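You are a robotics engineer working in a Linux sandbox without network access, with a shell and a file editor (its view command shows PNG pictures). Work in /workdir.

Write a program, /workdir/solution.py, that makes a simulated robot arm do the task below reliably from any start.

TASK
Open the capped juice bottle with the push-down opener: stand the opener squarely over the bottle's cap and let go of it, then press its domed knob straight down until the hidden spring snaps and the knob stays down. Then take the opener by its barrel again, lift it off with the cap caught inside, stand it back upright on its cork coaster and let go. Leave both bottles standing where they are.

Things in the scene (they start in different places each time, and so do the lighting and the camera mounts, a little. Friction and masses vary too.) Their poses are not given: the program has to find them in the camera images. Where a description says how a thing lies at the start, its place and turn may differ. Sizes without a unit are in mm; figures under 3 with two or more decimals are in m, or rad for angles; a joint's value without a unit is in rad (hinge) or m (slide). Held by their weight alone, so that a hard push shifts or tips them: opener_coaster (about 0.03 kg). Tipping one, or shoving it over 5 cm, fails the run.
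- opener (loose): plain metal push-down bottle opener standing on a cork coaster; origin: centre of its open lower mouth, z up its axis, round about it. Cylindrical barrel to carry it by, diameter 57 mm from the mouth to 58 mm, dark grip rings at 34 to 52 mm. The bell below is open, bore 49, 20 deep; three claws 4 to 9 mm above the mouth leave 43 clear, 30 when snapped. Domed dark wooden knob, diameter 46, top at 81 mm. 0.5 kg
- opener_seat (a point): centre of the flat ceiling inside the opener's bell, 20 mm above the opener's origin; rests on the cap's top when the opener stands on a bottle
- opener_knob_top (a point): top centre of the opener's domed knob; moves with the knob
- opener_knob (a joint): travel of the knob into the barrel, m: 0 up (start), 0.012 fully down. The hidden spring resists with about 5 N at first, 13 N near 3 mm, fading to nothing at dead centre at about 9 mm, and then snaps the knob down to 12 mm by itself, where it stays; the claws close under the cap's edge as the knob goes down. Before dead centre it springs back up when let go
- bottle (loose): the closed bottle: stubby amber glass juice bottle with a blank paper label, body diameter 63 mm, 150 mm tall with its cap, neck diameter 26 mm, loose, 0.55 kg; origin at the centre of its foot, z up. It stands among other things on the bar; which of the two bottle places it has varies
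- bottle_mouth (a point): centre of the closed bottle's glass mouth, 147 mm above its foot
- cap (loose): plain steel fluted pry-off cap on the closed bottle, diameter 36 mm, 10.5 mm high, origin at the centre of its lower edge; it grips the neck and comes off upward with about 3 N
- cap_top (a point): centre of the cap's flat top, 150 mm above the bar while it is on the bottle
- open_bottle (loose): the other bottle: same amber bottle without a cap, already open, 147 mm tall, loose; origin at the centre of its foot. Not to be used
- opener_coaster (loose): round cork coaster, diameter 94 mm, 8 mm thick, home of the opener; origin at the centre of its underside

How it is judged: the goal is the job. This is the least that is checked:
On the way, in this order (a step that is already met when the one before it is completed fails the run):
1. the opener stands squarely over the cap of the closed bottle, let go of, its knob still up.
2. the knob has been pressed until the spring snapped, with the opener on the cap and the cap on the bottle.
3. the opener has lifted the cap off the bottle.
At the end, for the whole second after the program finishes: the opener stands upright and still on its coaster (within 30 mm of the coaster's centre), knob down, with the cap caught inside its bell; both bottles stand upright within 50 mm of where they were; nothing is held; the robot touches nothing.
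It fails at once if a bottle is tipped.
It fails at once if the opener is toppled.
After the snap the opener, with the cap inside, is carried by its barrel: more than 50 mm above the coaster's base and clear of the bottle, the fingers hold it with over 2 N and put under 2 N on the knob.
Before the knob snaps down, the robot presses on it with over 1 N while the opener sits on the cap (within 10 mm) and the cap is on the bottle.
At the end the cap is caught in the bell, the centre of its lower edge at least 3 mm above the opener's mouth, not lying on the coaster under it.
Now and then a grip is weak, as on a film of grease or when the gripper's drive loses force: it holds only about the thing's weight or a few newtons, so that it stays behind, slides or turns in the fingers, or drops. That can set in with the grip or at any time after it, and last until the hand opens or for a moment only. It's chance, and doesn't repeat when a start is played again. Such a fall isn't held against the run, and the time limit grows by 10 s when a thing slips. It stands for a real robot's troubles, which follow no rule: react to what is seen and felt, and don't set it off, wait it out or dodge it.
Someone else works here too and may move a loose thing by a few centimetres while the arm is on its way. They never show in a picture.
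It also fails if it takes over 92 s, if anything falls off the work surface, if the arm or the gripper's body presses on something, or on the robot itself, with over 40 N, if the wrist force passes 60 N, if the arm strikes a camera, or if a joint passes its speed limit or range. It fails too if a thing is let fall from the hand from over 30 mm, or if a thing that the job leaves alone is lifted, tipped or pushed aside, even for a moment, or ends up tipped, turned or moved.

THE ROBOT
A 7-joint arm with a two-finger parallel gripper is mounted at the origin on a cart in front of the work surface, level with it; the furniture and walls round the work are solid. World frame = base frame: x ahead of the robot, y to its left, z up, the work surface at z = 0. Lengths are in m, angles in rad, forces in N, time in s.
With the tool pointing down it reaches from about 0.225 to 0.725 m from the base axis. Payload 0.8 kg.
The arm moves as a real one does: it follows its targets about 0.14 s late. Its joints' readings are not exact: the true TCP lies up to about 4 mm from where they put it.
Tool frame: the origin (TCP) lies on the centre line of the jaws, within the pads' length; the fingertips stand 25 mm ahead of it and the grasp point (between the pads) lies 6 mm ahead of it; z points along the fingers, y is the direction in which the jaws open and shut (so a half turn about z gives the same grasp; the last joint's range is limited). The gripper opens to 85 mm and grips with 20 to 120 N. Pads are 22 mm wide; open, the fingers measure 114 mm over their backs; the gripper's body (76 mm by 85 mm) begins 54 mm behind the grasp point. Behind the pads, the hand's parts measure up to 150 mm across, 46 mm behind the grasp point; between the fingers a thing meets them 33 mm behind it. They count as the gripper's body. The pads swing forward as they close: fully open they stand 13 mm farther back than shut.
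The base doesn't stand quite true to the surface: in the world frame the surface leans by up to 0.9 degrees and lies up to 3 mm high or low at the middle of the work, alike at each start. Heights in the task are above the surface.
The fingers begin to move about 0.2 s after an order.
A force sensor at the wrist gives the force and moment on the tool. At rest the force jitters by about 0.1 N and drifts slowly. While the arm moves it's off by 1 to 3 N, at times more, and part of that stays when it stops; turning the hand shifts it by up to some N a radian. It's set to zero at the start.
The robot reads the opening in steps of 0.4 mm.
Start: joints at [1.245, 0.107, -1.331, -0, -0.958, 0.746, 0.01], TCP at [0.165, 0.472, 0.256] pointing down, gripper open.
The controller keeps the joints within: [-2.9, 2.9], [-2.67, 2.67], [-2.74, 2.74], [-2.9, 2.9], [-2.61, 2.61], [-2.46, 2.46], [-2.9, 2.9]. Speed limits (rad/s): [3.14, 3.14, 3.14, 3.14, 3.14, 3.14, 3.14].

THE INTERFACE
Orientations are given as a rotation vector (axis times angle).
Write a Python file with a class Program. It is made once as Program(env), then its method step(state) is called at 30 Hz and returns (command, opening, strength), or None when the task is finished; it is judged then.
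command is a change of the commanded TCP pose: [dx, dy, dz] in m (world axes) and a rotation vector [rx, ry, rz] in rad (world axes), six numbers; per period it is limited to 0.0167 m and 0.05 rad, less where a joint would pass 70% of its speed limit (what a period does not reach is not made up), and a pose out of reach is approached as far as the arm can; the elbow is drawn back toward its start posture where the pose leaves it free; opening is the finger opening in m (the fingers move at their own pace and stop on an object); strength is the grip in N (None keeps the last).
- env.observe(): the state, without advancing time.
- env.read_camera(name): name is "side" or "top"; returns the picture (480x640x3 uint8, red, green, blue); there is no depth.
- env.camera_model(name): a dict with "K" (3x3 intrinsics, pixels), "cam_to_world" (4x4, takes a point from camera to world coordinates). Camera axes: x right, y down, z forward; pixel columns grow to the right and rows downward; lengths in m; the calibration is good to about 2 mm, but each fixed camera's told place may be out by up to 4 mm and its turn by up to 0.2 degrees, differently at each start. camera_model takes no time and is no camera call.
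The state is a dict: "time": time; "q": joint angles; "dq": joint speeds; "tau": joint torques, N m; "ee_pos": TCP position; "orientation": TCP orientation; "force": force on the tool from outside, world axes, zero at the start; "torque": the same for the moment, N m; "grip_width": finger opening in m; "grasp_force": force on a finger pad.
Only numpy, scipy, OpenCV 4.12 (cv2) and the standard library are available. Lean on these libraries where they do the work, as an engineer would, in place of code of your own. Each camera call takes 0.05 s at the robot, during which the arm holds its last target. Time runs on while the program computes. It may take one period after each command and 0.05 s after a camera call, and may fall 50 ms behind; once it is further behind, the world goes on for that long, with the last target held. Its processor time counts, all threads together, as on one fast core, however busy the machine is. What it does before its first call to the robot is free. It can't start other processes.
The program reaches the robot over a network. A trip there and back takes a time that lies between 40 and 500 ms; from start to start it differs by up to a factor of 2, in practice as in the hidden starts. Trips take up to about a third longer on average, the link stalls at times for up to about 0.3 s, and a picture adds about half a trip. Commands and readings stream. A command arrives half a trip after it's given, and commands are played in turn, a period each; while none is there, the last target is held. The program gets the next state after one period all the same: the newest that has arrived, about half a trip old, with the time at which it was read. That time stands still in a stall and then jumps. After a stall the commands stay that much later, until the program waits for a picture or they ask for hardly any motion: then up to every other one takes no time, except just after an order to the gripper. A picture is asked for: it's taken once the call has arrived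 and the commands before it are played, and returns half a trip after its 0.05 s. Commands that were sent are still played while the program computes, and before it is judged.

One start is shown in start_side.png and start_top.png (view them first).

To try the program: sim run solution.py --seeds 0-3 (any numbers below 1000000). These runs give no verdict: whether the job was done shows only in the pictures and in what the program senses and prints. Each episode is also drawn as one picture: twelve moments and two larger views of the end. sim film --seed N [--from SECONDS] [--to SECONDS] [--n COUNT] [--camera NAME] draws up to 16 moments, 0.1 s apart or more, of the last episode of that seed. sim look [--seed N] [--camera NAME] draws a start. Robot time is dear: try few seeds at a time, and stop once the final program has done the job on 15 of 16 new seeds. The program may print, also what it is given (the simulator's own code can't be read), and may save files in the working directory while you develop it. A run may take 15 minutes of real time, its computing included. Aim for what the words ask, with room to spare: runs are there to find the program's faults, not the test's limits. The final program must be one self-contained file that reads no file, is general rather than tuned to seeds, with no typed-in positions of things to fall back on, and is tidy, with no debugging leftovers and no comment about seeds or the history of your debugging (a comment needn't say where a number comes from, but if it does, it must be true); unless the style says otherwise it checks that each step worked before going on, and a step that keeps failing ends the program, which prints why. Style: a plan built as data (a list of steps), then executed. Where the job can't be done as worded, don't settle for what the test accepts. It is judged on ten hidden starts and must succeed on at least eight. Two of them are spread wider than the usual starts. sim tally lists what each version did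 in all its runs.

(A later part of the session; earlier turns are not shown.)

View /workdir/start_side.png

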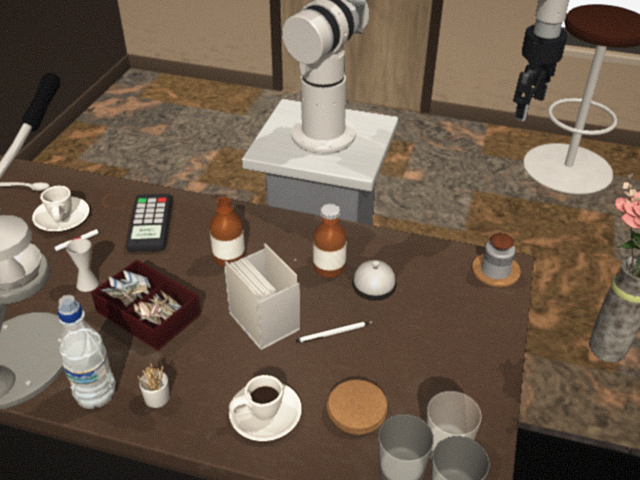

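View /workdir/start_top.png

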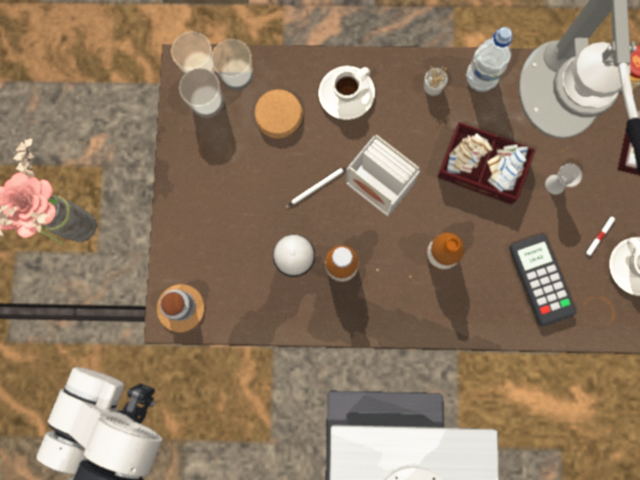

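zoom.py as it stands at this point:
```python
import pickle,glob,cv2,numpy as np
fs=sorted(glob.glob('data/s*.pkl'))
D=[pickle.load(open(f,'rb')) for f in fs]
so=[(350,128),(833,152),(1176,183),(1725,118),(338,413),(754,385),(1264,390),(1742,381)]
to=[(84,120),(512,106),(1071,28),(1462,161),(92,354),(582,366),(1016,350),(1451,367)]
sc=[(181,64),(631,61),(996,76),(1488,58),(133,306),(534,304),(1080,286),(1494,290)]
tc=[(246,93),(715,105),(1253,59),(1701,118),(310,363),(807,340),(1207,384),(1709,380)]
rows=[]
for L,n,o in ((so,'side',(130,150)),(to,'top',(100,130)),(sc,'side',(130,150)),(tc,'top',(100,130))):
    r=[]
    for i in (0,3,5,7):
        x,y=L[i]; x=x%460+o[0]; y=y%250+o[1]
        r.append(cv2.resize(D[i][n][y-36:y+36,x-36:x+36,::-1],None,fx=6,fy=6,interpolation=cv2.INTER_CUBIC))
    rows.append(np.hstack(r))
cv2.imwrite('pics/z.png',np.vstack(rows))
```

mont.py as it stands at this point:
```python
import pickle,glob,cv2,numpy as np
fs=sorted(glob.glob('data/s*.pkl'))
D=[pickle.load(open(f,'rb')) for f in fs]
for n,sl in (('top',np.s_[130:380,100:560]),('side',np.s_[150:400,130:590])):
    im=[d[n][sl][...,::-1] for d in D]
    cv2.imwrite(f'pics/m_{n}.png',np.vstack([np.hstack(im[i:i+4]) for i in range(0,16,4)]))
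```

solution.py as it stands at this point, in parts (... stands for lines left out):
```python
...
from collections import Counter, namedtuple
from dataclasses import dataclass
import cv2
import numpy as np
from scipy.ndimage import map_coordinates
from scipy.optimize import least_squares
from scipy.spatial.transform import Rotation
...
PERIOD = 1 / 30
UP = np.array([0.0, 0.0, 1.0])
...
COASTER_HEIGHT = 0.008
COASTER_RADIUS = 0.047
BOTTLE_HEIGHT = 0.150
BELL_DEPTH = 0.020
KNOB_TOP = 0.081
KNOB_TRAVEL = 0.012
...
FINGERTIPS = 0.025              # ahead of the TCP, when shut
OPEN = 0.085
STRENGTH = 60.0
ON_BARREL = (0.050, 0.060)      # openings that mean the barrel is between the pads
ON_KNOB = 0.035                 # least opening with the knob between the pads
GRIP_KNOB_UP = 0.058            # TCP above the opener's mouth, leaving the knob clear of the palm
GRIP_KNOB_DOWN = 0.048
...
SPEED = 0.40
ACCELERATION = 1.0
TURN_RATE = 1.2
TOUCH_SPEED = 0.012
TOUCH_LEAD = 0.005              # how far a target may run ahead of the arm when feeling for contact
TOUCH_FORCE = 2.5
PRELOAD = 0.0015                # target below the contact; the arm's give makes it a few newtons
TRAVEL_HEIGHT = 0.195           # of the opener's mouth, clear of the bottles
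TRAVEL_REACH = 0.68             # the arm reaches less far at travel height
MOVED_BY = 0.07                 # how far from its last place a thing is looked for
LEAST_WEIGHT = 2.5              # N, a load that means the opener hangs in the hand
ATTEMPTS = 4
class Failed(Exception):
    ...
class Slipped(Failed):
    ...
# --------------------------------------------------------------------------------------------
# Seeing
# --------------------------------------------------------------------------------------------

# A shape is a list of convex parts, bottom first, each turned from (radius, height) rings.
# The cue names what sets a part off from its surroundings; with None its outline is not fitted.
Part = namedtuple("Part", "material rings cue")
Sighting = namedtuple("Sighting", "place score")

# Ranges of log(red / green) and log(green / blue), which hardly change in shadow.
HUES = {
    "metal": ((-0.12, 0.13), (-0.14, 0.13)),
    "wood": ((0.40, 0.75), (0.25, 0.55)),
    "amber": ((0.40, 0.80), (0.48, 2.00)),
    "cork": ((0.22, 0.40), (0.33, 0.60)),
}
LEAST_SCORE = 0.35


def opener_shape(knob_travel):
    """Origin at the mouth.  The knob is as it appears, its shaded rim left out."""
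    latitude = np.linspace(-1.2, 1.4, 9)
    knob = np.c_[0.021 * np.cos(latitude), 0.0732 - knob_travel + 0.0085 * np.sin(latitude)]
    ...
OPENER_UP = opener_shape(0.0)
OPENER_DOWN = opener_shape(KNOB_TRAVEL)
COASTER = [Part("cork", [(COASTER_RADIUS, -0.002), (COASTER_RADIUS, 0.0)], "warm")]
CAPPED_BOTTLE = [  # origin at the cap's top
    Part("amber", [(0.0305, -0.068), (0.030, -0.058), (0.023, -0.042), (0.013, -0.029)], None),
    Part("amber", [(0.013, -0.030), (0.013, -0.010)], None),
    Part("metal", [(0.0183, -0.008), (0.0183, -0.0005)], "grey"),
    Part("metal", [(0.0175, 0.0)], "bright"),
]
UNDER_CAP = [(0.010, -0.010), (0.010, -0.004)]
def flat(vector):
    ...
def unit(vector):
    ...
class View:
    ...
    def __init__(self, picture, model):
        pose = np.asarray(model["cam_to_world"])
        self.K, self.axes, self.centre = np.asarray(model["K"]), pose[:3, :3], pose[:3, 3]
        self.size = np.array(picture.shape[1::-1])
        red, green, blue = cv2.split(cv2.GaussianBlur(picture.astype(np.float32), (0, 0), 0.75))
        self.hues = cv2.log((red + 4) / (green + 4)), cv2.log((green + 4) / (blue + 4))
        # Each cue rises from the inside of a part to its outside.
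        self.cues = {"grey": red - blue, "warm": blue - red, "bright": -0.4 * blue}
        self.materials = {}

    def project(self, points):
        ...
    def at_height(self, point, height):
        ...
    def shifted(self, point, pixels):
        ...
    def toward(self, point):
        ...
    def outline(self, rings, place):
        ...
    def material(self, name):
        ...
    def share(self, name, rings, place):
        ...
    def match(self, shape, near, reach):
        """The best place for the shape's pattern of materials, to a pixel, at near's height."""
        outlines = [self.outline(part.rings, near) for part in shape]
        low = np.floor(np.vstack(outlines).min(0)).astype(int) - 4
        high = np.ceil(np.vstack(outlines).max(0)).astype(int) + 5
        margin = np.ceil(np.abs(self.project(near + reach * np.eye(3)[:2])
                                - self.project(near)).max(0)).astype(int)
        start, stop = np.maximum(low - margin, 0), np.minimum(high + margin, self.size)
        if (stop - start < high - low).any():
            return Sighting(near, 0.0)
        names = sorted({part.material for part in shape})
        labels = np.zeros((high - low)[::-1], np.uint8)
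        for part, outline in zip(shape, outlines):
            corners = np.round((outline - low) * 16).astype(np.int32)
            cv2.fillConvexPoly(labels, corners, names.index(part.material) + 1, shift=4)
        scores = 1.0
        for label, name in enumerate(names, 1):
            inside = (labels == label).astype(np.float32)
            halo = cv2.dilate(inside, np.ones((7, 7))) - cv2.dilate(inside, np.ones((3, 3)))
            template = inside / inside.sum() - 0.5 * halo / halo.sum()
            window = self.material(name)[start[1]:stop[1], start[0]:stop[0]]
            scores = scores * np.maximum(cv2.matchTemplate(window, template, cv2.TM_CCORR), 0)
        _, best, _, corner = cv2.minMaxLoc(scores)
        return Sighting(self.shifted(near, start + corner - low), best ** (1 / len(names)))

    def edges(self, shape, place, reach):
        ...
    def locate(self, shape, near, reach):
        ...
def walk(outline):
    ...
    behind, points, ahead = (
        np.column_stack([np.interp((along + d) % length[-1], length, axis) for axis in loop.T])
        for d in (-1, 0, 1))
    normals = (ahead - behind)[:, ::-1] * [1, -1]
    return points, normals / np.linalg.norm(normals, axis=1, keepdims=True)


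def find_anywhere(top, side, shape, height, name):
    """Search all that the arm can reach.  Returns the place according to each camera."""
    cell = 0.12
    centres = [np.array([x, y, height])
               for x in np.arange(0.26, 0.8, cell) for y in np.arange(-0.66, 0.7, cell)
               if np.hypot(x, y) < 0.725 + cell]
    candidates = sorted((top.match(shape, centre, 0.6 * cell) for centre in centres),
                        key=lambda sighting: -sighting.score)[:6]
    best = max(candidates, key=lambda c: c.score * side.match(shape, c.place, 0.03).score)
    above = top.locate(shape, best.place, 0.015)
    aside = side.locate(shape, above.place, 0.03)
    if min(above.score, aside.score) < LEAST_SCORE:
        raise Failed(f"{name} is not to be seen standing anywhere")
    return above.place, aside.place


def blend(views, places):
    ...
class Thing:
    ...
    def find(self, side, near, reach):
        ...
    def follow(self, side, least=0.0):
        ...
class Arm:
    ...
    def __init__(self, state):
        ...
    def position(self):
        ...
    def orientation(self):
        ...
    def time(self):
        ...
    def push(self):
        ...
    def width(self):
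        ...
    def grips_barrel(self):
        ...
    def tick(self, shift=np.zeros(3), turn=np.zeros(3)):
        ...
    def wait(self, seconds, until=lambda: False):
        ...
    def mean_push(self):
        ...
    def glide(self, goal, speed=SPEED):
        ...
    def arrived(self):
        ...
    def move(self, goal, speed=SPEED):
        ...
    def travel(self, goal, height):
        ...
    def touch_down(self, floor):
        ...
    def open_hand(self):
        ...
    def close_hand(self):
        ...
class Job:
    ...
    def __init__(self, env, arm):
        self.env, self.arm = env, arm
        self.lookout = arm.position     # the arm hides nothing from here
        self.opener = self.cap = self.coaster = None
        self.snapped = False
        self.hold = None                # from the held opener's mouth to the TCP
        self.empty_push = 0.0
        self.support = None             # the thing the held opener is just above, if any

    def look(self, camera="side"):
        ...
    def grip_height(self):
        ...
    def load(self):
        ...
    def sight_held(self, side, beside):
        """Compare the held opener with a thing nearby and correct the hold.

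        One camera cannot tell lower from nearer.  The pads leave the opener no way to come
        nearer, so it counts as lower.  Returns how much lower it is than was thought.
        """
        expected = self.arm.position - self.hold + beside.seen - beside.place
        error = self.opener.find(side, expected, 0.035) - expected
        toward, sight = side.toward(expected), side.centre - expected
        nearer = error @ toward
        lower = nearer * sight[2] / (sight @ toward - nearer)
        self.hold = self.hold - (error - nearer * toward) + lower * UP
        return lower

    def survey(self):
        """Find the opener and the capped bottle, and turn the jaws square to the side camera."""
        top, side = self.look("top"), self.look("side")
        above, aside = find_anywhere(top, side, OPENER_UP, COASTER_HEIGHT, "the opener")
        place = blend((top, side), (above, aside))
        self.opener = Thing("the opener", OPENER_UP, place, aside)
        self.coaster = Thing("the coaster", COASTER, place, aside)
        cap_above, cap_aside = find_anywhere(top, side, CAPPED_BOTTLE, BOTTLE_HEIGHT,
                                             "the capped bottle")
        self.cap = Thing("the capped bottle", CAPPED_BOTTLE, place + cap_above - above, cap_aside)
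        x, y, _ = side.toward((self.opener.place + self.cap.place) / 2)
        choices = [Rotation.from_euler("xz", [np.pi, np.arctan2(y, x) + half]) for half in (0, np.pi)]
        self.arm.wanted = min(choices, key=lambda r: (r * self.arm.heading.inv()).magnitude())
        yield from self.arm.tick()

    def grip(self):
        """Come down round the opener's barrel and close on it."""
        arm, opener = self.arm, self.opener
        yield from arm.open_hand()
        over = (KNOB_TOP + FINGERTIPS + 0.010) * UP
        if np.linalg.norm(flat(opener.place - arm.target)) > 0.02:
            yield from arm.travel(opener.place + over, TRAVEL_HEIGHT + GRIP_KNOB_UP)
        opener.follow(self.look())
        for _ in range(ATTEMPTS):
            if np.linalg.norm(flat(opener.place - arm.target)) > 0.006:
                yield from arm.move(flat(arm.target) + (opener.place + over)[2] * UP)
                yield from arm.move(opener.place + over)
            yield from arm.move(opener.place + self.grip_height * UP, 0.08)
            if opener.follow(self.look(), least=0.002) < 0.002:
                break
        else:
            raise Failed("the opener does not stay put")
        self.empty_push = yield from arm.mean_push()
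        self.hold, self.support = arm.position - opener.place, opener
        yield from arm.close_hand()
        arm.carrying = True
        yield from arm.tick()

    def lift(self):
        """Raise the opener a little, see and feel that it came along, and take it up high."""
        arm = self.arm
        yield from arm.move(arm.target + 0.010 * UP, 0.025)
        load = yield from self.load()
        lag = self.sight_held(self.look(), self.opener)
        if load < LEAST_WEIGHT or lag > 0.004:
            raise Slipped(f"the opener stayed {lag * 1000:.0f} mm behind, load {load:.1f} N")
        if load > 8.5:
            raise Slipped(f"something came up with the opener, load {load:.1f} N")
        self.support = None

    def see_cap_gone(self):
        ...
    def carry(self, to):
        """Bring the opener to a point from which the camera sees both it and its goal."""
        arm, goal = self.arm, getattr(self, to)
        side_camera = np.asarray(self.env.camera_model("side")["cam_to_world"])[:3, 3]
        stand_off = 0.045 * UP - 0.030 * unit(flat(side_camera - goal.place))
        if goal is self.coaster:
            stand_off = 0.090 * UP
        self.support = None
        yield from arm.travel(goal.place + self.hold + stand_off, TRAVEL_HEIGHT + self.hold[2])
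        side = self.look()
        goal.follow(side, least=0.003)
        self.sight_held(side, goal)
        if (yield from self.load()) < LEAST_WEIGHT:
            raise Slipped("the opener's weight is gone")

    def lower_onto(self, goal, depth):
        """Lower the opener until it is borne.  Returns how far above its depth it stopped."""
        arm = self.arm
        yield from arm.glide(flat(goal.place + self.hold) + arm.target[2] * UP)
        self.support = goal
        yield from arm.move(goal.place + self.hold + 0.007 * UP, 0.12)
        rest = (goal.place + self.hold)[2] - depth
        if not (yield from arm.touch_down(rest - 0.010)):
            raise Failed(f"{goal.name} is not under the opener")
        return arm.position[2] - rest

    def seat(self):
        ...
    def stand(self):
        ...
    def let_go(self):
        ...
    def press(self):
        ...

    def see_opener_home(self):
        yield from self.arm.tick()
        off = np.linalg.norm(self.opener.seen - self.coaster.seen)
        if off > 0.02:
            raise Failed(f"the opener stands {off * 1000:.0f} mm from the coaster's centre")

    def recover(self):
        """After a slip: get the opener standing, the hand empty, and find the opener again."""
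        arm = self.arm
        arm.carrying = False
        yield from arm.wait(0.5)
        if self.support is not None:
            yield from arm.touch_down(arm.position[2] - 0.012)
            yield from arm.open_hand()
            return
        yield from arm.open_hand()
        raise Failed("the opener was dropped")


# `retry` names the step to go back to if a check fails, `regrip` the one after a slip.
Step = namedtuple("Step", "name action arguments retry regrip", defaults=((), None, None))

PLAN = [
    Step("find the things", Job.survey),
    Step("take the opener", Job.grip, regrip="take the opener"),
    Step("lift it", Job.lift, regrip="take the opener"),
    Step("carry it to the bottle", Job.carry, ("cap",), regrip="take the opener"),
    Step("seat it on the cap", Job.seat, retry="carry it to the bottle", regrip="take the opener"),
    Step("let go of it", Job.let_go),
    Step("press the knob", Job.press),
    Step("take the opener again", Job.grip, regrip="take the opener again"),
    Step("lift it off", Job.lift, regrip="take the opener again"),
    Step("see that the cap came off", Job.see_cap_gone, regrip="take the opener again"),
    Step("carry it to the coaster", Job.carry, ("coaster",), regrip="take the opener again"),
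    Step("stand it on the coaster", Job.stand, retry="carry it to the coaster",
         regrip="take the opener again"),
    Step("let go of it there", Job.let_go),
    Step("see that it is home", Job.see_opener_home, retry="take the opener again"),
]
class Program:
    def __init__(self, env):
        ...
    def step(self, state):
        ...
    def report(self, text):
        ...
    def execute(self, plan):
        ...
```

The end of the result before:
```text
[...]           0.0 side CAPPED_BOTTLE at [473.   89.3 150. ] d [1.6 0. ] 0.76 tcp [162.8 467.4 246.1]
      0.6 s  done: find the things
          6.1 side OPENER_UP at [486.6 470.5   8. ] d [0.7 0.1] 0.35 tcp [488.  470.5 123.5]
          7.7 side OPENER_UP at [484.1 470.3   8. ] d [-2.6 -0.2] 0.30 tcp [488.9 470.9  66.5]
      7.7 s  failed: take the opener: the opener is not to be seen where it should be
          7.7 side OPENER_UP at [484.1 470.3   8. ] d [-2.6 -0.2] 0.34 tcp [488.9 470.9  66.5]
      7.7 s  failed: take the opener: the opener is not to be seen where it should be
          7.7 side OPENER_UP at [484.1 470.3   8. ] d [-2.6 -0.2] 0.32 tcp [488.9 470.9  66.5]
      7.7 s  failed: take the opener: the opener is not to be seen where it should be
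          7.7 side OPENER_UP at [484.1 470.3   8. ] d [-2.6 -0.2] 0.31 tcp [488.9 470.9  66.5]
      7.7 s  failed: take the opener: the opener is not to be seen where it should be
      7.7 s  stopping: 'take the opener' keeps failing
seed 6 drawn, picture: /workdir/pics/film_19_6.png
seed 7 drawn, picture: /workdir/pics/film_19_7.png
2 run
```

```bash
cd /workdir; cat > show.py <<'E'
import pickle,sys,numpy as np,cv2
import solution as S
T=[]
for id in sys.argv[1:]:
    log,pics,ev=pickle.load(open(f'data/run{id}.pk','rb'))
    for r in pics:
        if r['cam']!='side': continue
        v=S.View(r['img'],r['m'])
        c=r['calls'][-1][3]+[0,0,.02] if r['calls'] else r['tcp']-[0,0,.08]
        u=np.clip(np.round(v.project(c)).astype(int)-40,0,(560,400))
        im=cv2.resize(r['img'][u[1]:u[1]+80,u[0]:u[0]+80,::-1],None,fx=4,fy=4,interpolation=cv2.INTER_CUBIC)
        for n,near,reach,p,sc in r['calls']:
            for part in getattr(S,n):
                if part.cue: cv2.polylines(im,[np.round((v.outline(part.rings,p)-u+.5)*4-.5).astype(np.int32)],True,(0,255,0),1)
        cv2.putText(im,f"{r['t']:.1f}",(3,16),0,.6,(0,255,255),2); T.append(im)
while len(T)%6: T.append(T[0]*0)
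cv2.imwrite('pics/z.png',np.vstack([np.hstack(T[i:i+6]) for i in range(0,len(T),6)]))
E
python3 show.py 14522293 14510241; python3 -c "
import pickle,numpy as np,solution as S
log,pics,ev=pickle.load(open('data/run14510241.pk','rb'))
r=pics[3];v=S.View(r['img'],r['m']);p=r['calls'][0][3]
for z in (.075,.02):
  u=v.project(p+[.0 if z>.05 else .028,0,z]).astype(int); sl=np.s_[u[1]-3:u[1]+4,u[0]-3:u[0]+4]
  print(r['img'][sl].mean((0,1)),r['img'][sl].std((0,1)),[(h[sl].mean(),h[sl].std()) for h in v.hues])
"
```

View /workdir/pics/z.png

```text
[44.18367347 29.40816327 20.87755102] [3.65710641 3.60225761 3.50295883] [(np.float32(0.36529374), np.float32(0.023981255)), (np.float32(0.29217964), np.float32(0.033560947))]
[78.44897959 75.81632653 74.18367347] [3.28298784 3.34830734 3.72346925] [(np.float32(0.032519035), np.float32(0.007967193)), (np.float32(0.020500023), np.float32(0.009816587))]
```

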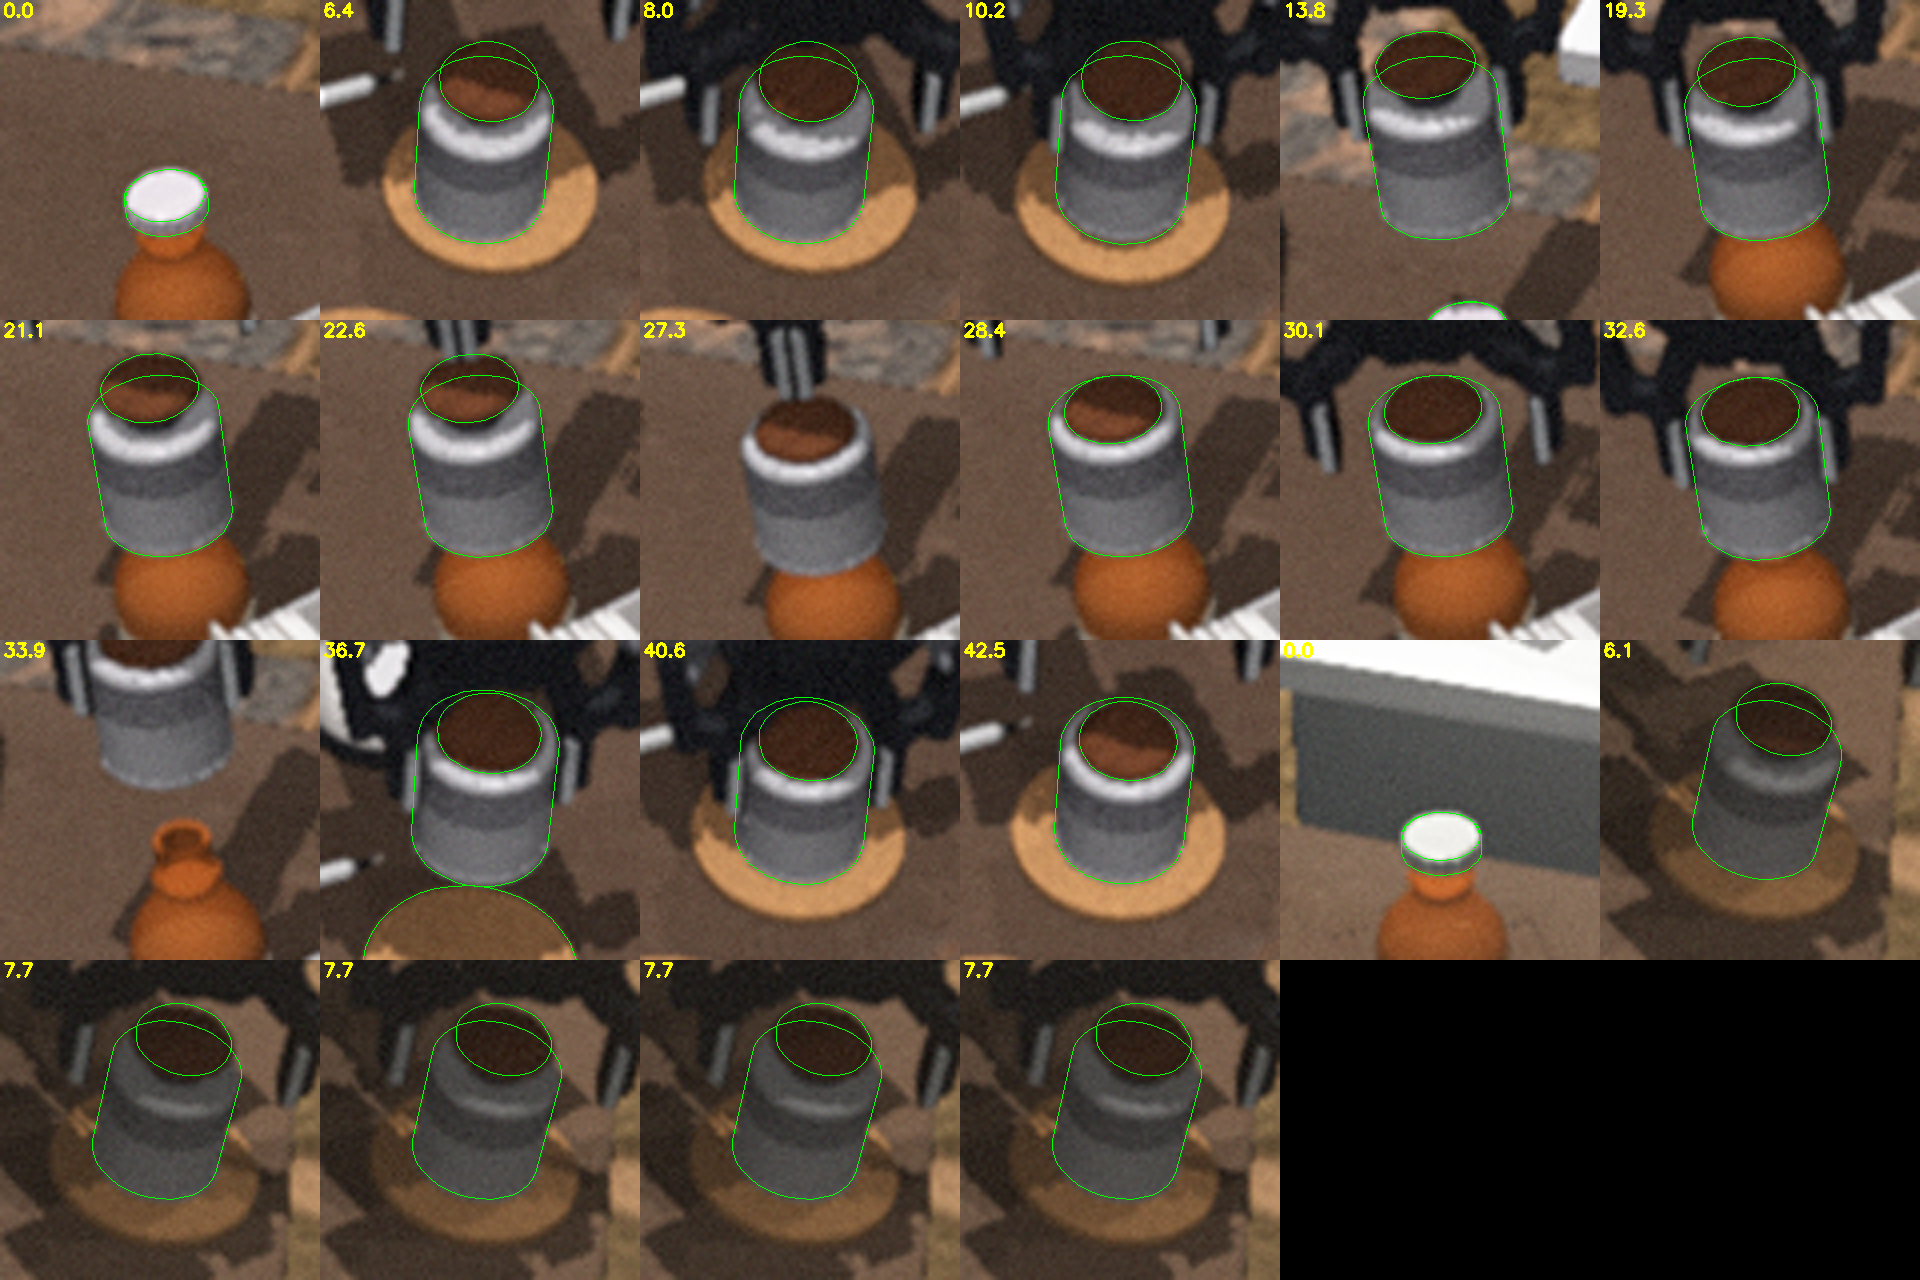

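```bash
cd /workdir; python3 - <<'E'
import re
s=open('solution.py').read()
s=s.replace('''"wood": ((0.40, 0.75), (0.25, 0.55)),''','''"wood": ((0.34, 0.80), (0.22, 0.58)),''')
s=s.replace('''"cork": ((0.22, 0.40), (0.33, 0.60)),''','''"cork": ((0.20, 0.44), (0.31, 0.65)),''')
s=s.replace("cv2.log((red + 4) / (green + 4)), cv2.log((green + 4) / (blue + 4))","cv2.log((red + 1) / (green + 1)), cv2.log((green + 1) / (blue + 1))")
s=s.replace('''"metal": ((-0.12, 0.13), (-0.14, 0.13)),''','''"metal": ((-0.12, 0.14), (-0.14, 0.14)),''')
s=s.replace('''        _, best, _, corner = cv2.minMaxLoc(scores)
        return Sighting(self.shifted(near, start + corner - low), best ** (1 / len(names)))
''','''        # Of two equally good places the nearer one wins.
        shifts = np.moveaxis(np.indices(scores.shape)[::-1], 0, -1) + start - low
        best = np.argmax(scores * (1 - 0.1 * ((shifts / margin) ** 2).sum(-1)))
        return Sighting(self.shifted(near, shifts.reshape(-1, 2)[best]),
                        scores.flat[best] ** (1 / len(names)))
''')
a=s.index('    def recover(self):'); b=s.index('# `retry` names')
s=s[:a]+'''    def recover(self):
        """After a slip: set the opener down if it is still in the hand, and find it again."""
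        arm, opener = self.arm, self.opener
        arm.carrying = False
        yield from arm.wait(0.4)
        if arm.width > ON_KNOB:
            if self.below is None:
                yield from self.carry("coaster")
                yield from self.lower_onto(self.coaster, 0.0)
            else:
                yield from arm.touch_down(self.below.place[2] + self.grip_height - 0.010)
        yield from arm.open_hand()
        if self.below is not None:
            sighting = self.look().locate(opener.shape, self.below.seen, 0.02)
            shift = sighting.place - self.below.seen
            if sighting.score > LEAST_SCORE and np.linalg.norm(shift) < 0.012:
                opener.place, opener.seen = self.below.place + shift, sighting.place
                return
        yield from arm.travel(self.lookout, TRAVEL_HEIGHT + GRIP_KNOB_UP)
        top, side = self.look("top"), self.look("side")
        above, aside = find_anywhere(top, side, opener.shape,
                                     (COASTER_HEIGHT, BOTTLE_HEIGHT - BELL_DEPTH), opener.name)
        if aside[2] < 2 * COASTER_HEIGHT and np.linalg.norm(aside - self.coaster.seen) > 0.07:
            above, aside = top.at_height(above, 0.0), side.at_height(aside, 0.0)
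        opener.place, opener.seen = above + self.top_error, aside


'''+s[b:]
s=s.replace('''def find_anywhere(top, side, shape, height, name):''','''def find_anywhere(top, side, shape, heights, name):''')
s=s.replace('''    centres = [np.array([x, y, height])
               for x''','''    centres = [np.array([x, y, z]) for z in heights
               for x''').replace("[:6]\n    best","[:6 * len(heights)]\n    best")
s=s.replace('''OPENER_UP, COASTER_HEIGHT, "the opener")''','''OPENER_UP, [COASTER_HEIGHT], "the opener")''')
s=s.replace('''        cap_above, cap_aside = find_anywhere(top, side, CAPPED_BOTTLE, BOTTLE_HEIGHT,
                                             "the capped bottle")
        self.cap = Thing("the capped bottle", CAPPED_BOTTLE, place + cap_above - above, cap_aside)
''','''        self.top_error = place - above
        above, aside = find_anywhere(top, side, CAPPED_BOTTLE, [BOTTLE_HEIGHT], "the capped bottle")
        self.cap = Thing("the capped bottle", CAPPED_BOTTLE, above + self.top_error, aside)
''')
s=s.replace('''        self.support = None             # the thing the held opener is just above, if any
''','''        self.below = None               # where the held opener would come to rest straight down
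        self.top_error = None           # added to what the top camera says
''')
s=s.replace('''        self.hold, self.support = arm.position - opener.place, opener
''','''        self.hold, self.below = arm.position - opener.place, Spot(opener.place, opener.seen)
''')
s=s.replace('''load {load:.1f} N")
        self.support = None
''','''load {load:.1f} N")
''')
s=s.replace('''        self.support = None
        yield from arm.travel(goal''','''        self.below = None
        yield from arm.travel(goal''')
s=s.replace('''        self.support = goal
''','''        self.below = Spot(goal.place - depth * UP, goal.seen - depth * UP)
''')
s=s.replace('''Sighting = namedtuple("Sighting", "place score")
''','''Sighting = namedtuple("Sighting", "place score")
Spot = namedtuple("Spot", "place seen")
''')
s=s.replace("stand_off = 0.090 * UP","stand_off = 0.110 * UP").replace("expected, 0.035)","expected, 0.05)")
s=s.replace('"""Raise the opener a little, see and feel that it came along, and take it up high."""','"""Raise the opener a little; see and feel that it came along."""')
open('solution.py','w').write(s)
E
cat > reg.py <<'E'
import pickle,glob,numpy as np,solution as S,time
np.set_printoptions(precision=1,suppress=True,linewidth=200)
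for f in sorted(glob.glob('data/s*.pkl')):
    d=pickle.load(open(f,'rb')); top,side=[S.View(d[n],d[n+'_m']) for n in ('top','side')]; o=''
    for sh,z in ((S.OPENER_UP,.008),(S.CAPPED_BOTTLE,.15)):
        a,b=S.find_anywhere(top,side,sh,[z],'x')
        c=[top.match(sh,np.array([x,y,z]),.072) for x in np.arange(.26,.8,.12) for y in np.arange(-.66,.7,.12)]
        c=sorted([k for k in c if np.linalg.norm(k.place-a)>.04],key=lambda k:-k.score)[:6]
        sec=max((k.score*side.match(sh,k.place,.03).score,k.score) for k in c)
        o+=f'{a[:2]*1e3} {(b-a)[:2]*1e3} {top.match(sh,a,.01).score:.2f} {side.match(sh,b,.01).score:.2f} 2nd {sec[0]**.5:.2f} {sec[1]:.2f} | '
    print(o)
for f in sorted(glob.glob('data/run*.pk')):
    log,pics,ev=pickle.load(open(f,'rb')); o=[]
    for r in pics:
        v=S.View(r['img'],r['m'])
        for n,near,reach,p,sc in r['calls']:
            q=v.locate(getattr(S,n),near,reach); e=np.linalg.norm(q.place-p)*1e3; o.append(f'{n[0]}{n[-1]}{q.score:.2f}'+(f'(!{e:.1f})' if e>.7 else ''))
    print(f,' '.join(o))
E
python3 reg.py
```

```text
[467.4 441.5] [1.5 4.4] 0.78 0.92 2nd 0.38 0.32 | [497.5 127.4] [3.1 4.7] 0.75 0.84 2nd 0.24 0.10 | 
[489.3 470.9] [-3.3 -0.6] 0.79 0.91 2nd 0.32 0.28 | [471.4  89.3] [1.5 0. ] 0.80 0.77 2nd 0.25 0.10 | 
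[642.9 304.8] [2.3 5.6] 0.78 0.92 2nd 0.36 0.47 | [561.4 -42. ] [6.2 8.2] 0.79 0.89 2nd 0.18 0.06 | 
[403.  438.4] [ 7.5 -1.8] 0.77 0.92 2nd 0.21 0.10 | [473.6  -3.9] [14.2 -1.7] 0.84 0.85 2nd 0.17 0.06 | 
[529.9 413.3] [ 3.8 -2.7] 0.78 0.91 2nd 0.34 0.29 | [479.4   5.2] [12.  -2.9] 0.81 0.83 2nd 0.25 0.12 | 
[478.6 345.8] [-2.7  2. ] 0.73 0.91 2nd 0.21 0.11 | [500.6 -79. ] [5.4 3.1] 0.85 0.87 2nd 0.14 0.04 | 
[514.  435.4] [-6.1 -1.5] 0.79 0.90 2nd 0.23 0.11 | [431.1  65.1] [ 3.4 -0.5] 0.80 0.68 2nd 0.20 0.09 | 
[477.9 469.3] [4.3 0.3] 0.80 0.92 2nd 0.33 0.27 | [426.8 -22.6] [15.6  5.4] 0.82 0.85 2nd 0.23 0.10 | 
[385.5 465.4] [-4.2 -3.7] 0.75 0.88 2nd 0.30 0.30 | [492.7  20.3] [ 3.8 -2.7] 0.83 0.86 2nd 0.26 0.42 | 
[440.1 413.6] [-10.3   0.3] 0.79 0.92 2nd 0.19 0.12 | [467.5 106.6] [-5.5 -0.6] 0.72 0.75 2nd 0.11 0.14 | 
[362.1 315.7] [-1.4 -2.5] 0.73 0.85 2nd 0.37 0.29 | [472.9 -34.8] [ 2.1 -2.9] 0.85 0.86 2nd 0.04 0.16 | 
[429.  404.2] [-1.6 -0.9] 0.71 0.89 2nd 0.30 0.30 | [438.9 121.9] [ 4.3 -1.4] 0.76 0.68 2nd 0.15 0.36 | 
[482.5 378.6] [-1.5  0.3] 0.75 0.91 2nd 0.44 0.61 | [ 461.8 -106.9] [4.2 2.4] 0.71 0.89 2nd 0.14 0.06 | 
[451.4 439.7] [ 4.6 -8.4] 0.78 0.91 2nd 0.35 0.36 | [432.4 104.8] [10.3 -6.6] 0.77 0.69 2nd 0.16 0.41 | 
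[591.7 389.8] [ 2.7 -4.5] 0.76 0.91 2nd 0.30 0.25 | [486.6   0.6] [ 7.6 -3.6] 0.82 0.88 2nd 0.20 0.08 | 
[512.6 426.4] [-5.3  3.4] 0.78 0.93 2nd 0.35 0.35 | [456.5 -88.2] [3.6 5.2] 0.83 0.90 2nd 0.25 0.41 | 
data/run14510241.pk OP0.79 CE0.80 OP0.90 CE0.76 OP0.85 OP0.83(!2.6) OP0.84(!2.5) OP0.84(!2.6) OP0.84(!2.6)
data/run14522293.pk OP0.78 CE0.80 OP0.93 CE0.90 OP0.92 OP0.88 OP0.83 CE0.91 OP0.83 OP0.85 OP0.90 OP0.88 ON0.86 ON0.85 ON0.81 CR0.98 ON0.81 ON0.78 ON0.85
```

```bash
cd /workdir; sed -i 's/^LEAST_SCORE = 0.35/LEAST_SCORE = 0.45/; s/if min(above.score, aside.score) < LEAST_SCORE:/if min(above.score, aside.score) < LEAST_SCORE + 0.05:/' solution.py; sim run dev.py --seeds 7-10 > out.txt; cut -c1-150 out.txt
```

```text
seed 7: ran (16.45 s, 0.38 s of it while the program computed)
  peaks (forces smoothed over 0.04 s; joint_speed as a share of its limit): {'wrist_N': 7.44, 'joint_speed': 0.36}
  printed:
    id 14510241
          0.0 top OPENER_UP at [489.3 470.9   8. ] d [ 0.4 -3.5] 0.79 tcp [162.8 467.4 246.1]
          0.0 side OPENER_UP at [485.9 470.3   8. ] d [-3.4 -0.6] 0.90 tcp [162.8 467.4 246.1]
          0.0 top CAPPED_BOTTLE at [471.4  89.3 150. ] d [-0.3  0.2] 0.80 tcp [162.8 467.4 246.1]
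          0.0 side CAPPED_BOTTLE at [473.   89.3 150. ] d [1.6 0. ] 0.76 tcp [162.8 467.4 246.1]
      0.6 s  done: find the things
          6.1 side OPENER_UP at [486.6 470.5   8. ] d [0.7 0.2] 0.84 tcp [488.  470.5 123.5]
          7.8 side OPENER_UP at [486.6 470.4   8. ] d [ 0.  -0.1] 0.84 tcp [488.9 470.9  66.5]
      8.9 s  done: take the opener   hold [ 0.2  0.4 58.2]
          10.0 side OPENER_UP at [487.5 473.1  17.7] d [1.3 3. ] 0.80 tcp [488.6 470.6  75.9]
     10.0 s  done: lift it   hold [-0.  -2.7 59.3]
          13.9 side CAPPED_BOTTLE at [473.   89.3 150. ] d [ 0. -0.] 0.77 tcp [441.7  77.6 254.8]
          13.9 side OPENER_UP at [407.8  17.4 195.5] d [-36.7 -63.3] 0.00 tcp [441.7  77.6 254.8]
     13.9 s  failed: carry it to the bottle: the opener is not to be seen where it should be   hold [-0.  -2.7 59.3]
          14.2 side CAPPED_BOTTLE at [473.   89.2 150. ] d [ 0.1 -0.1] 0.77 tcp [441.5  77.5 254.5]
          14.2 side OPENER_UP at [407.6  17.3 195.2] d [-36.7 -63.3] 0.00 tcp [441.5  77.5 254.5]
     14.2 s  failed: carry it to the bottle: the opener is not to be seen where it should be   hold [-0.  -2.7 59.3]
          14.6 side CAPPED_BOTTLE at [473.   89.3 150. ] d [0. 0.] 0.77 tcp [441.6  77.6 254.5]
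          14.6 side OPENER_UP at [407.7  17.4 195.2] d [-36.7 -63.3] 0.00 tcp [441.6  77.6 254.5]
     14.6 s  failed: carry it to the bottle: the opener is not to be seen where it should be   hold [-0.  -2.7 59.3]
          14.9 side CAPPED_BOTTLE at [473.   89.3 150. ] d [ 0. -0.] 0.77 tcp [441.6  77.5 254.5]
          14.9 side OPENER_UP at [407.7  17.3 195.2] d [-36.7 -63.3] 0.00 tcp [441.6  77.5 254.5]
     14.9 s  failed: carry it to the bottle: the opener is not to be seen where it should be   hold [-0.  -2.7 59.3]
     14.9 s  stopping: 'carry it to the bottle' keeps failing   hold [-0.  -2.7 59.3]
seed 8: ran (16.22 s, 0.47 s of it while the program computed)
  peaks (forces smoothed over 0.04 s; joint_speed as a share of its limit): {'wrist_N': 8.64, 'joint_speed': 0.38}
  printed:
    id 14776560
          0.0 top OPENER_UP at [362.1 315.7   8. ] d [ 1.2 -0.2] 0.72 tcp [162.7 467.4 246.1]
          0.0 side OPENER_UP at [360.6 313.2   8. ] d [-1.4 -2.5] 0.84 tcp [162.7 467.4 246.1]
          0.0 top CAPPED_BOTTLE at [472.9 -34.8 150. ] d [-2.1  0.3] 0.85 tcp [162.7 467.4 246.1]
          0.0 side CAPPED_BOTTLE at [474.9 -37.6 150. ] d [ 2.  -2.8] 0.85 tcp [162.7 467.4 246.1]
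      0.8 s  done: find the things
          5.9 side OPENER_UP at [361.  313.4   8. ] d [0.4 0.2] 0.76 tcp [361.4 313.8 123.5]
          7.7 side OPENER_UP at [361.2 313.3   8. ] d [ 0.2 -0.1] 0.77 tcp [362.1 314.6  66.2]
      8.8 s  done: take the opener   hold [-0.1 -0.1 58. ]
          10.2 side OPENER_UP at [361.4 312.7  17.8] d [ 0.7 -0.3] 0.75 tcp [361.6 314.2  75.8]
     10.2 s  done: lift it   hold [-0.1  0.2 58.6]
          13.6 side CAPPED_BOTTLE at [474.9 -38.  150. ] d [-0.  -0.4] 0.85 tcp [444.4 -48.  253.7]
          13.6 side OPENER_UP at [440.  -48.4 195. ] d [-7.   1.4] 0.32 tcp [444.4 -48.  253.7]
     13.6 s  failed: carry it to the bottle: the opener is not to be seen where it should be   hold [-0.1  0.2 58.6]
          14.0 side CAPPED_BOTTLE at [475.  -37.9 150. ] d [ 0.1 -0.3] 0.85 tcp [444.7 -48.3 253.5]
          14.0 side OPENER_UP at [440.7 -50.5 194.9] d [-6.6 -0.4] 0.32 tcp [444.7 -48.3 253.5]
     14.0 s  failed: carry it to the bottle: the opener is not to be seen where it should be   hold [-0.1  0.2 58.6]
          14.3 side CAPPED_BOTTLE at [475.  -37.9 150. ] d [ 0.1 -0.3] 0.85 tcp [444.7 -48.3 253.5]
          14.3 side OPENER_UP at [440.7 -50.5 194.9] d [-6.6 -0.4] 0.34 tcp [444.7 -48.3 253.5]
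     14.3 s  failed: carry it to the bottle: the opener is not to be seen where it should be   hold [-0.1  0.2 58.6]
          14.7 side CAPPED_BOTTLE at [474.9 -38.  150. ] d [ 0.  -0.3] 0.85 tcp [444.7 -48.3 253.5]
          14.7 side OPENER_UP at [440.3 -48.7 194.9] d [-7.   1.4] 0.33 tcp [444.7 -48.3 253.5]
     14.7 s  failed: carry it to the bottle: the opener is not to be seen where it should be   hold [-0.1  0.2 58.6]
     14.7 s  stopping: 'carry it to the bottle' keeps failing   hold [-0.1  0.2 58.6]
seed 9: ran (16.78 s, 0.37 s of it while the program computed)
  peaks (forces smoothed over 0.04 s; joint_speed as a share of its limit): {'wrist_N': 7.19, 'joint_speed': 0.37}
  printed:
    id 14677960
          0.0 top OPENER_UP at [514.  435.4   8. ] d [-0.2 -1.4] 0.79 tcp [162.7 467.4 246.1]
          0.0 side OPENER_UP at [507.9 433.8   8. ] d [-6.1 -1.6] 0.90 tcp [162.7 467.4 246.1]
          0.0 top CAPPED_BOTTLE at [431.1  65.1 150. ] d [-1.4 -0.7] 0.79 tcp [162.7 467.4 246.1]
          0.0 side CAPPED_BOTTLE at [434.5  64.6 150. ] d [ 3.4 -0.5] 0.69 tcp [162.7 467.4 246.1]
      0.7 s  done: find the things
          6.3 side OPENER_UP at [507.9 433.9   8. ] d [0.  0.1] 0.91 tcp [512.1 435.3 124.5]
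          8.1 side OPENER_UP at [507.8 434.1   8. ] d [-0.1  0.2] 0.90 tcp [512.  434.9  66.6]
      9.2 s  done: take the opener   hold [ 0.3  0.4 58.4]
          10.3 side OPENER_UP at [509.8 435.9  17.4] d [2.6 2.5] 0.84 tcp [511.5 434.5  75.7]
     10.3 s  done: lift it   hold [ 0.2 -2.2 60.9]
          14.1 side CAPPED_BOTTLE at [434.6  64.6 150. ] d [0.1 0. ] 0.70 tcp [400.7  53.4 256.4]
          14.1 side OPENER_UP at [403.5  53.3 195.5] d [-2.6 -2.7] 0.42 tcp [400.7  53.4 256.4]
     14.1 s  failed: carry it to the bottle: the opener is not to be seen where it should be   hold [ 0.2 -2.2 60.9]
          14.5 side CAPPED_BOTTLE at [434.7  64.6 150. ] d [ 0.2 -0. ] 0.70 tcp [400.6  53.2 256.2]
          14.5 side OPENER_UP at [400.3  52.2 195.3] d [-5.7 -3.7] 0.42 tcp [400.6  53.2 256.2]
     14.5 s  failed: carry it to the bottle: the opener is not to be seen where it should be   hold [ 0.2 -2.2 60.9]
          14.8 side CAPPED_BOTTLE at [434.6  64.6 150. ] d [ 0.2 -0. ] 0.70 tcp [400.6  53.2 256.2]
          14.8 side OPENER_UP at [400.3  52.2 195.3] d [-5.7 -3.7] 0.42 tcp [400.6  53.2 256.2]
     14.8 s  failed: carry it to the bottle: the opener is not to be seen where it should be   hold [ 0.2 -2.2 60.9]
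          15.2 side CAPPED_BOTTLE at [434.6  64.6 150. ] d [0.2 0. ] 0.70 tcp [400.6  53.4 256.2]
          15.2 side OPENER_UP at [400.3  52.4 195.3] d [-5.7 -3.7] 0.42 tcp [400.6  53.4 256.2]
     15.2 s  failed: carry it to the bottle: the opener is not to be seen where it should be   hold [ 0.2 -2.2 60.9]
     15.2 s  stopping: 'carry it to the bottle' keeps failing   hold [ 0.2 -2.2 60.9]
seed 10: ran (45.88 s, 0.48 s of it while the program computed)
  peaks (forces smoothed over 0.04 s; joint_speed as a share of its limit): {'wrist_N': 10.67, 'joint_speed': 0.37}
  printed:
    id 14634737
          0.0 top OPENER_UP at [478.7 345.8   8. ] d [ 1.7 -2.7] 0.72 tcp [162.7 467.4 246.1]
          0.0 side OPENER_UP at [476.1 347.8   8. ] d [-2.5  2.1] 0.90 tcp [162.7 467.4 246.1]
          0.0 top CAPPED_BOTTLE at [500.6 -79.  150. ] d [-0.7 -0.6] 0.84 tcp [162.7 467.4 246.1]
          0.0 side CAPPED_BOTTLE at [506.  -75.9 150. ] d [5.4 3.1] 0.87 tcp [162.7 467.4 246.1]
      0.7 s  done: find the things
          6.1 side OPENER_UP at [476.4 348.    8. ] d [0.2 0.1] 0.88 tcp [477.8 346.7 123.8]
          7.7 side OPENER_UP at [476.3 348.    8. ] d [-0.  0.] 0.87 tcp [477.9 346.9  66.3]
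      8.7 s  done: take the opener   hold [ 0.2  0.2 58.4]
          10.2 side OPENER_UP at [474.8 352.4  17.5] d [-1.   4.9] 0.83 tcp [477.6 346.7  75.9]
     10.2 s  done: lift it   hold [ 0.6 -4.7 57.8]
          13.7 side CAPPED_BOTTLE at [506.3 -75.7 150. ] d [0.3 0.2] 0.84 tcp [473.5 -96.  253.2]
          13.7 side OPENER_UP at [473.8 -90.6 195.3] d [-5.3 -1.2] 0.74 tcp [473.5 -96.  253.2]
     14.1 s  done: carry it to the bottle   hold [ 1.2 -5.9 54.1]
          18.6 side OPENER_UP at [503.7 -77.4 130. ] d [-2.3 -1.5] 0.76 tcp [501.5 -84.  186.2]
          21.7 side OPENER_UP at [506.1 -75.9 130. ] d [ 0.1 -0. ] 0.76 tcp [504.1 -82.5 186.3]
     21.7 s  done: seat it on the cap   hold [ 1.2 -5.9 54.1]
          23.3 side OPENER_UP at [506.3 -76.  130. ] d [ 0.3 -0.1] 0.81 tcp [503.7 -82.5 245.8]
     23.3 s  done: let go of it   hold [ 1.2 -5.9 54.1]
          24.7 side OPENER_UP at [506.3 -76.1 130. ] d [-0.1 -0.1] 0.81 tcp [504.1 -82.4 246.2]
     29.8 s  done: press the knob   hold [ 1.2 -5.9 54.1]
          30.8 side OPENER_DOWN at [506.3 -76.1 130. ] d [-0.  -0.1] 0.79 tcp [504.1 -82.7 235.9]
          32.6 side OPENER_DOWN at [506.3 -76.1 130. ] d [ 0. -0.] 0.78 tcp [504.5 -82.8 172.2]
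     33.8 s  done: take the opener again   hold [ 0.  -0.1 48.2]
          34.9 side OPENER_DOWN at [506.3 -75.5 139.5] d [0.5 0.3] 0.74 tcp [503.8 -82.5 181.6]
     34.9 s  done: lift it off   hold [ 0.  -0.1 48.7]
     35.9 s  done: see that the cap came off   hold [ 0.  -0.1 48.7]
          38.8 side COASTER at [483.3 347.9   8. ] d [7.2 0.1] 0.99 tcp [478.3 346.9 167.6]
          38.8 side OPENER_DOWN at [470.9 352.1 118.9] d [-5.6  4. ] 0.78 tcp [478.3 346.9 167.6]
     39.1 s  done: carry it to the coaster   hold [ 0.4 -4.5 44.1]
          42.6 side OPENER_DOWN at [482.7 348.4   8. ] d [-0.6  0.5] 0.76 tcp [486.  342.8  53.4]
     42.6 s  done: stand it on the coaster   hold [ 0.4 -4.5 44.1]
          44.3 side OPENER_DOWN at [483.  348.6   8. ] d [0.3 0.2] 0.83 tcp [485.6 342.5 122.8]
     44.3 s  done: let go of it there   hold [ 0.4 -4.5 44.1]
     44.5 s  done: see that it is home   hold [ 0.4 -4.5 44.1]
     44.5 s  the bottle is open and the opener is back on its coaster   hold [ 0.4 -4.5 44.1]
seed 7 drawn, picture: /workdir/pics/film_23_7.png
seed 8 drawn, picture: /workdir/pics/film_23_8.png
seed 9 drawn, picture: /workdir/pics/film_23_9.png
seed 10 drawn, picture: /workdir/pics/film_23_10.png
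4 run
```

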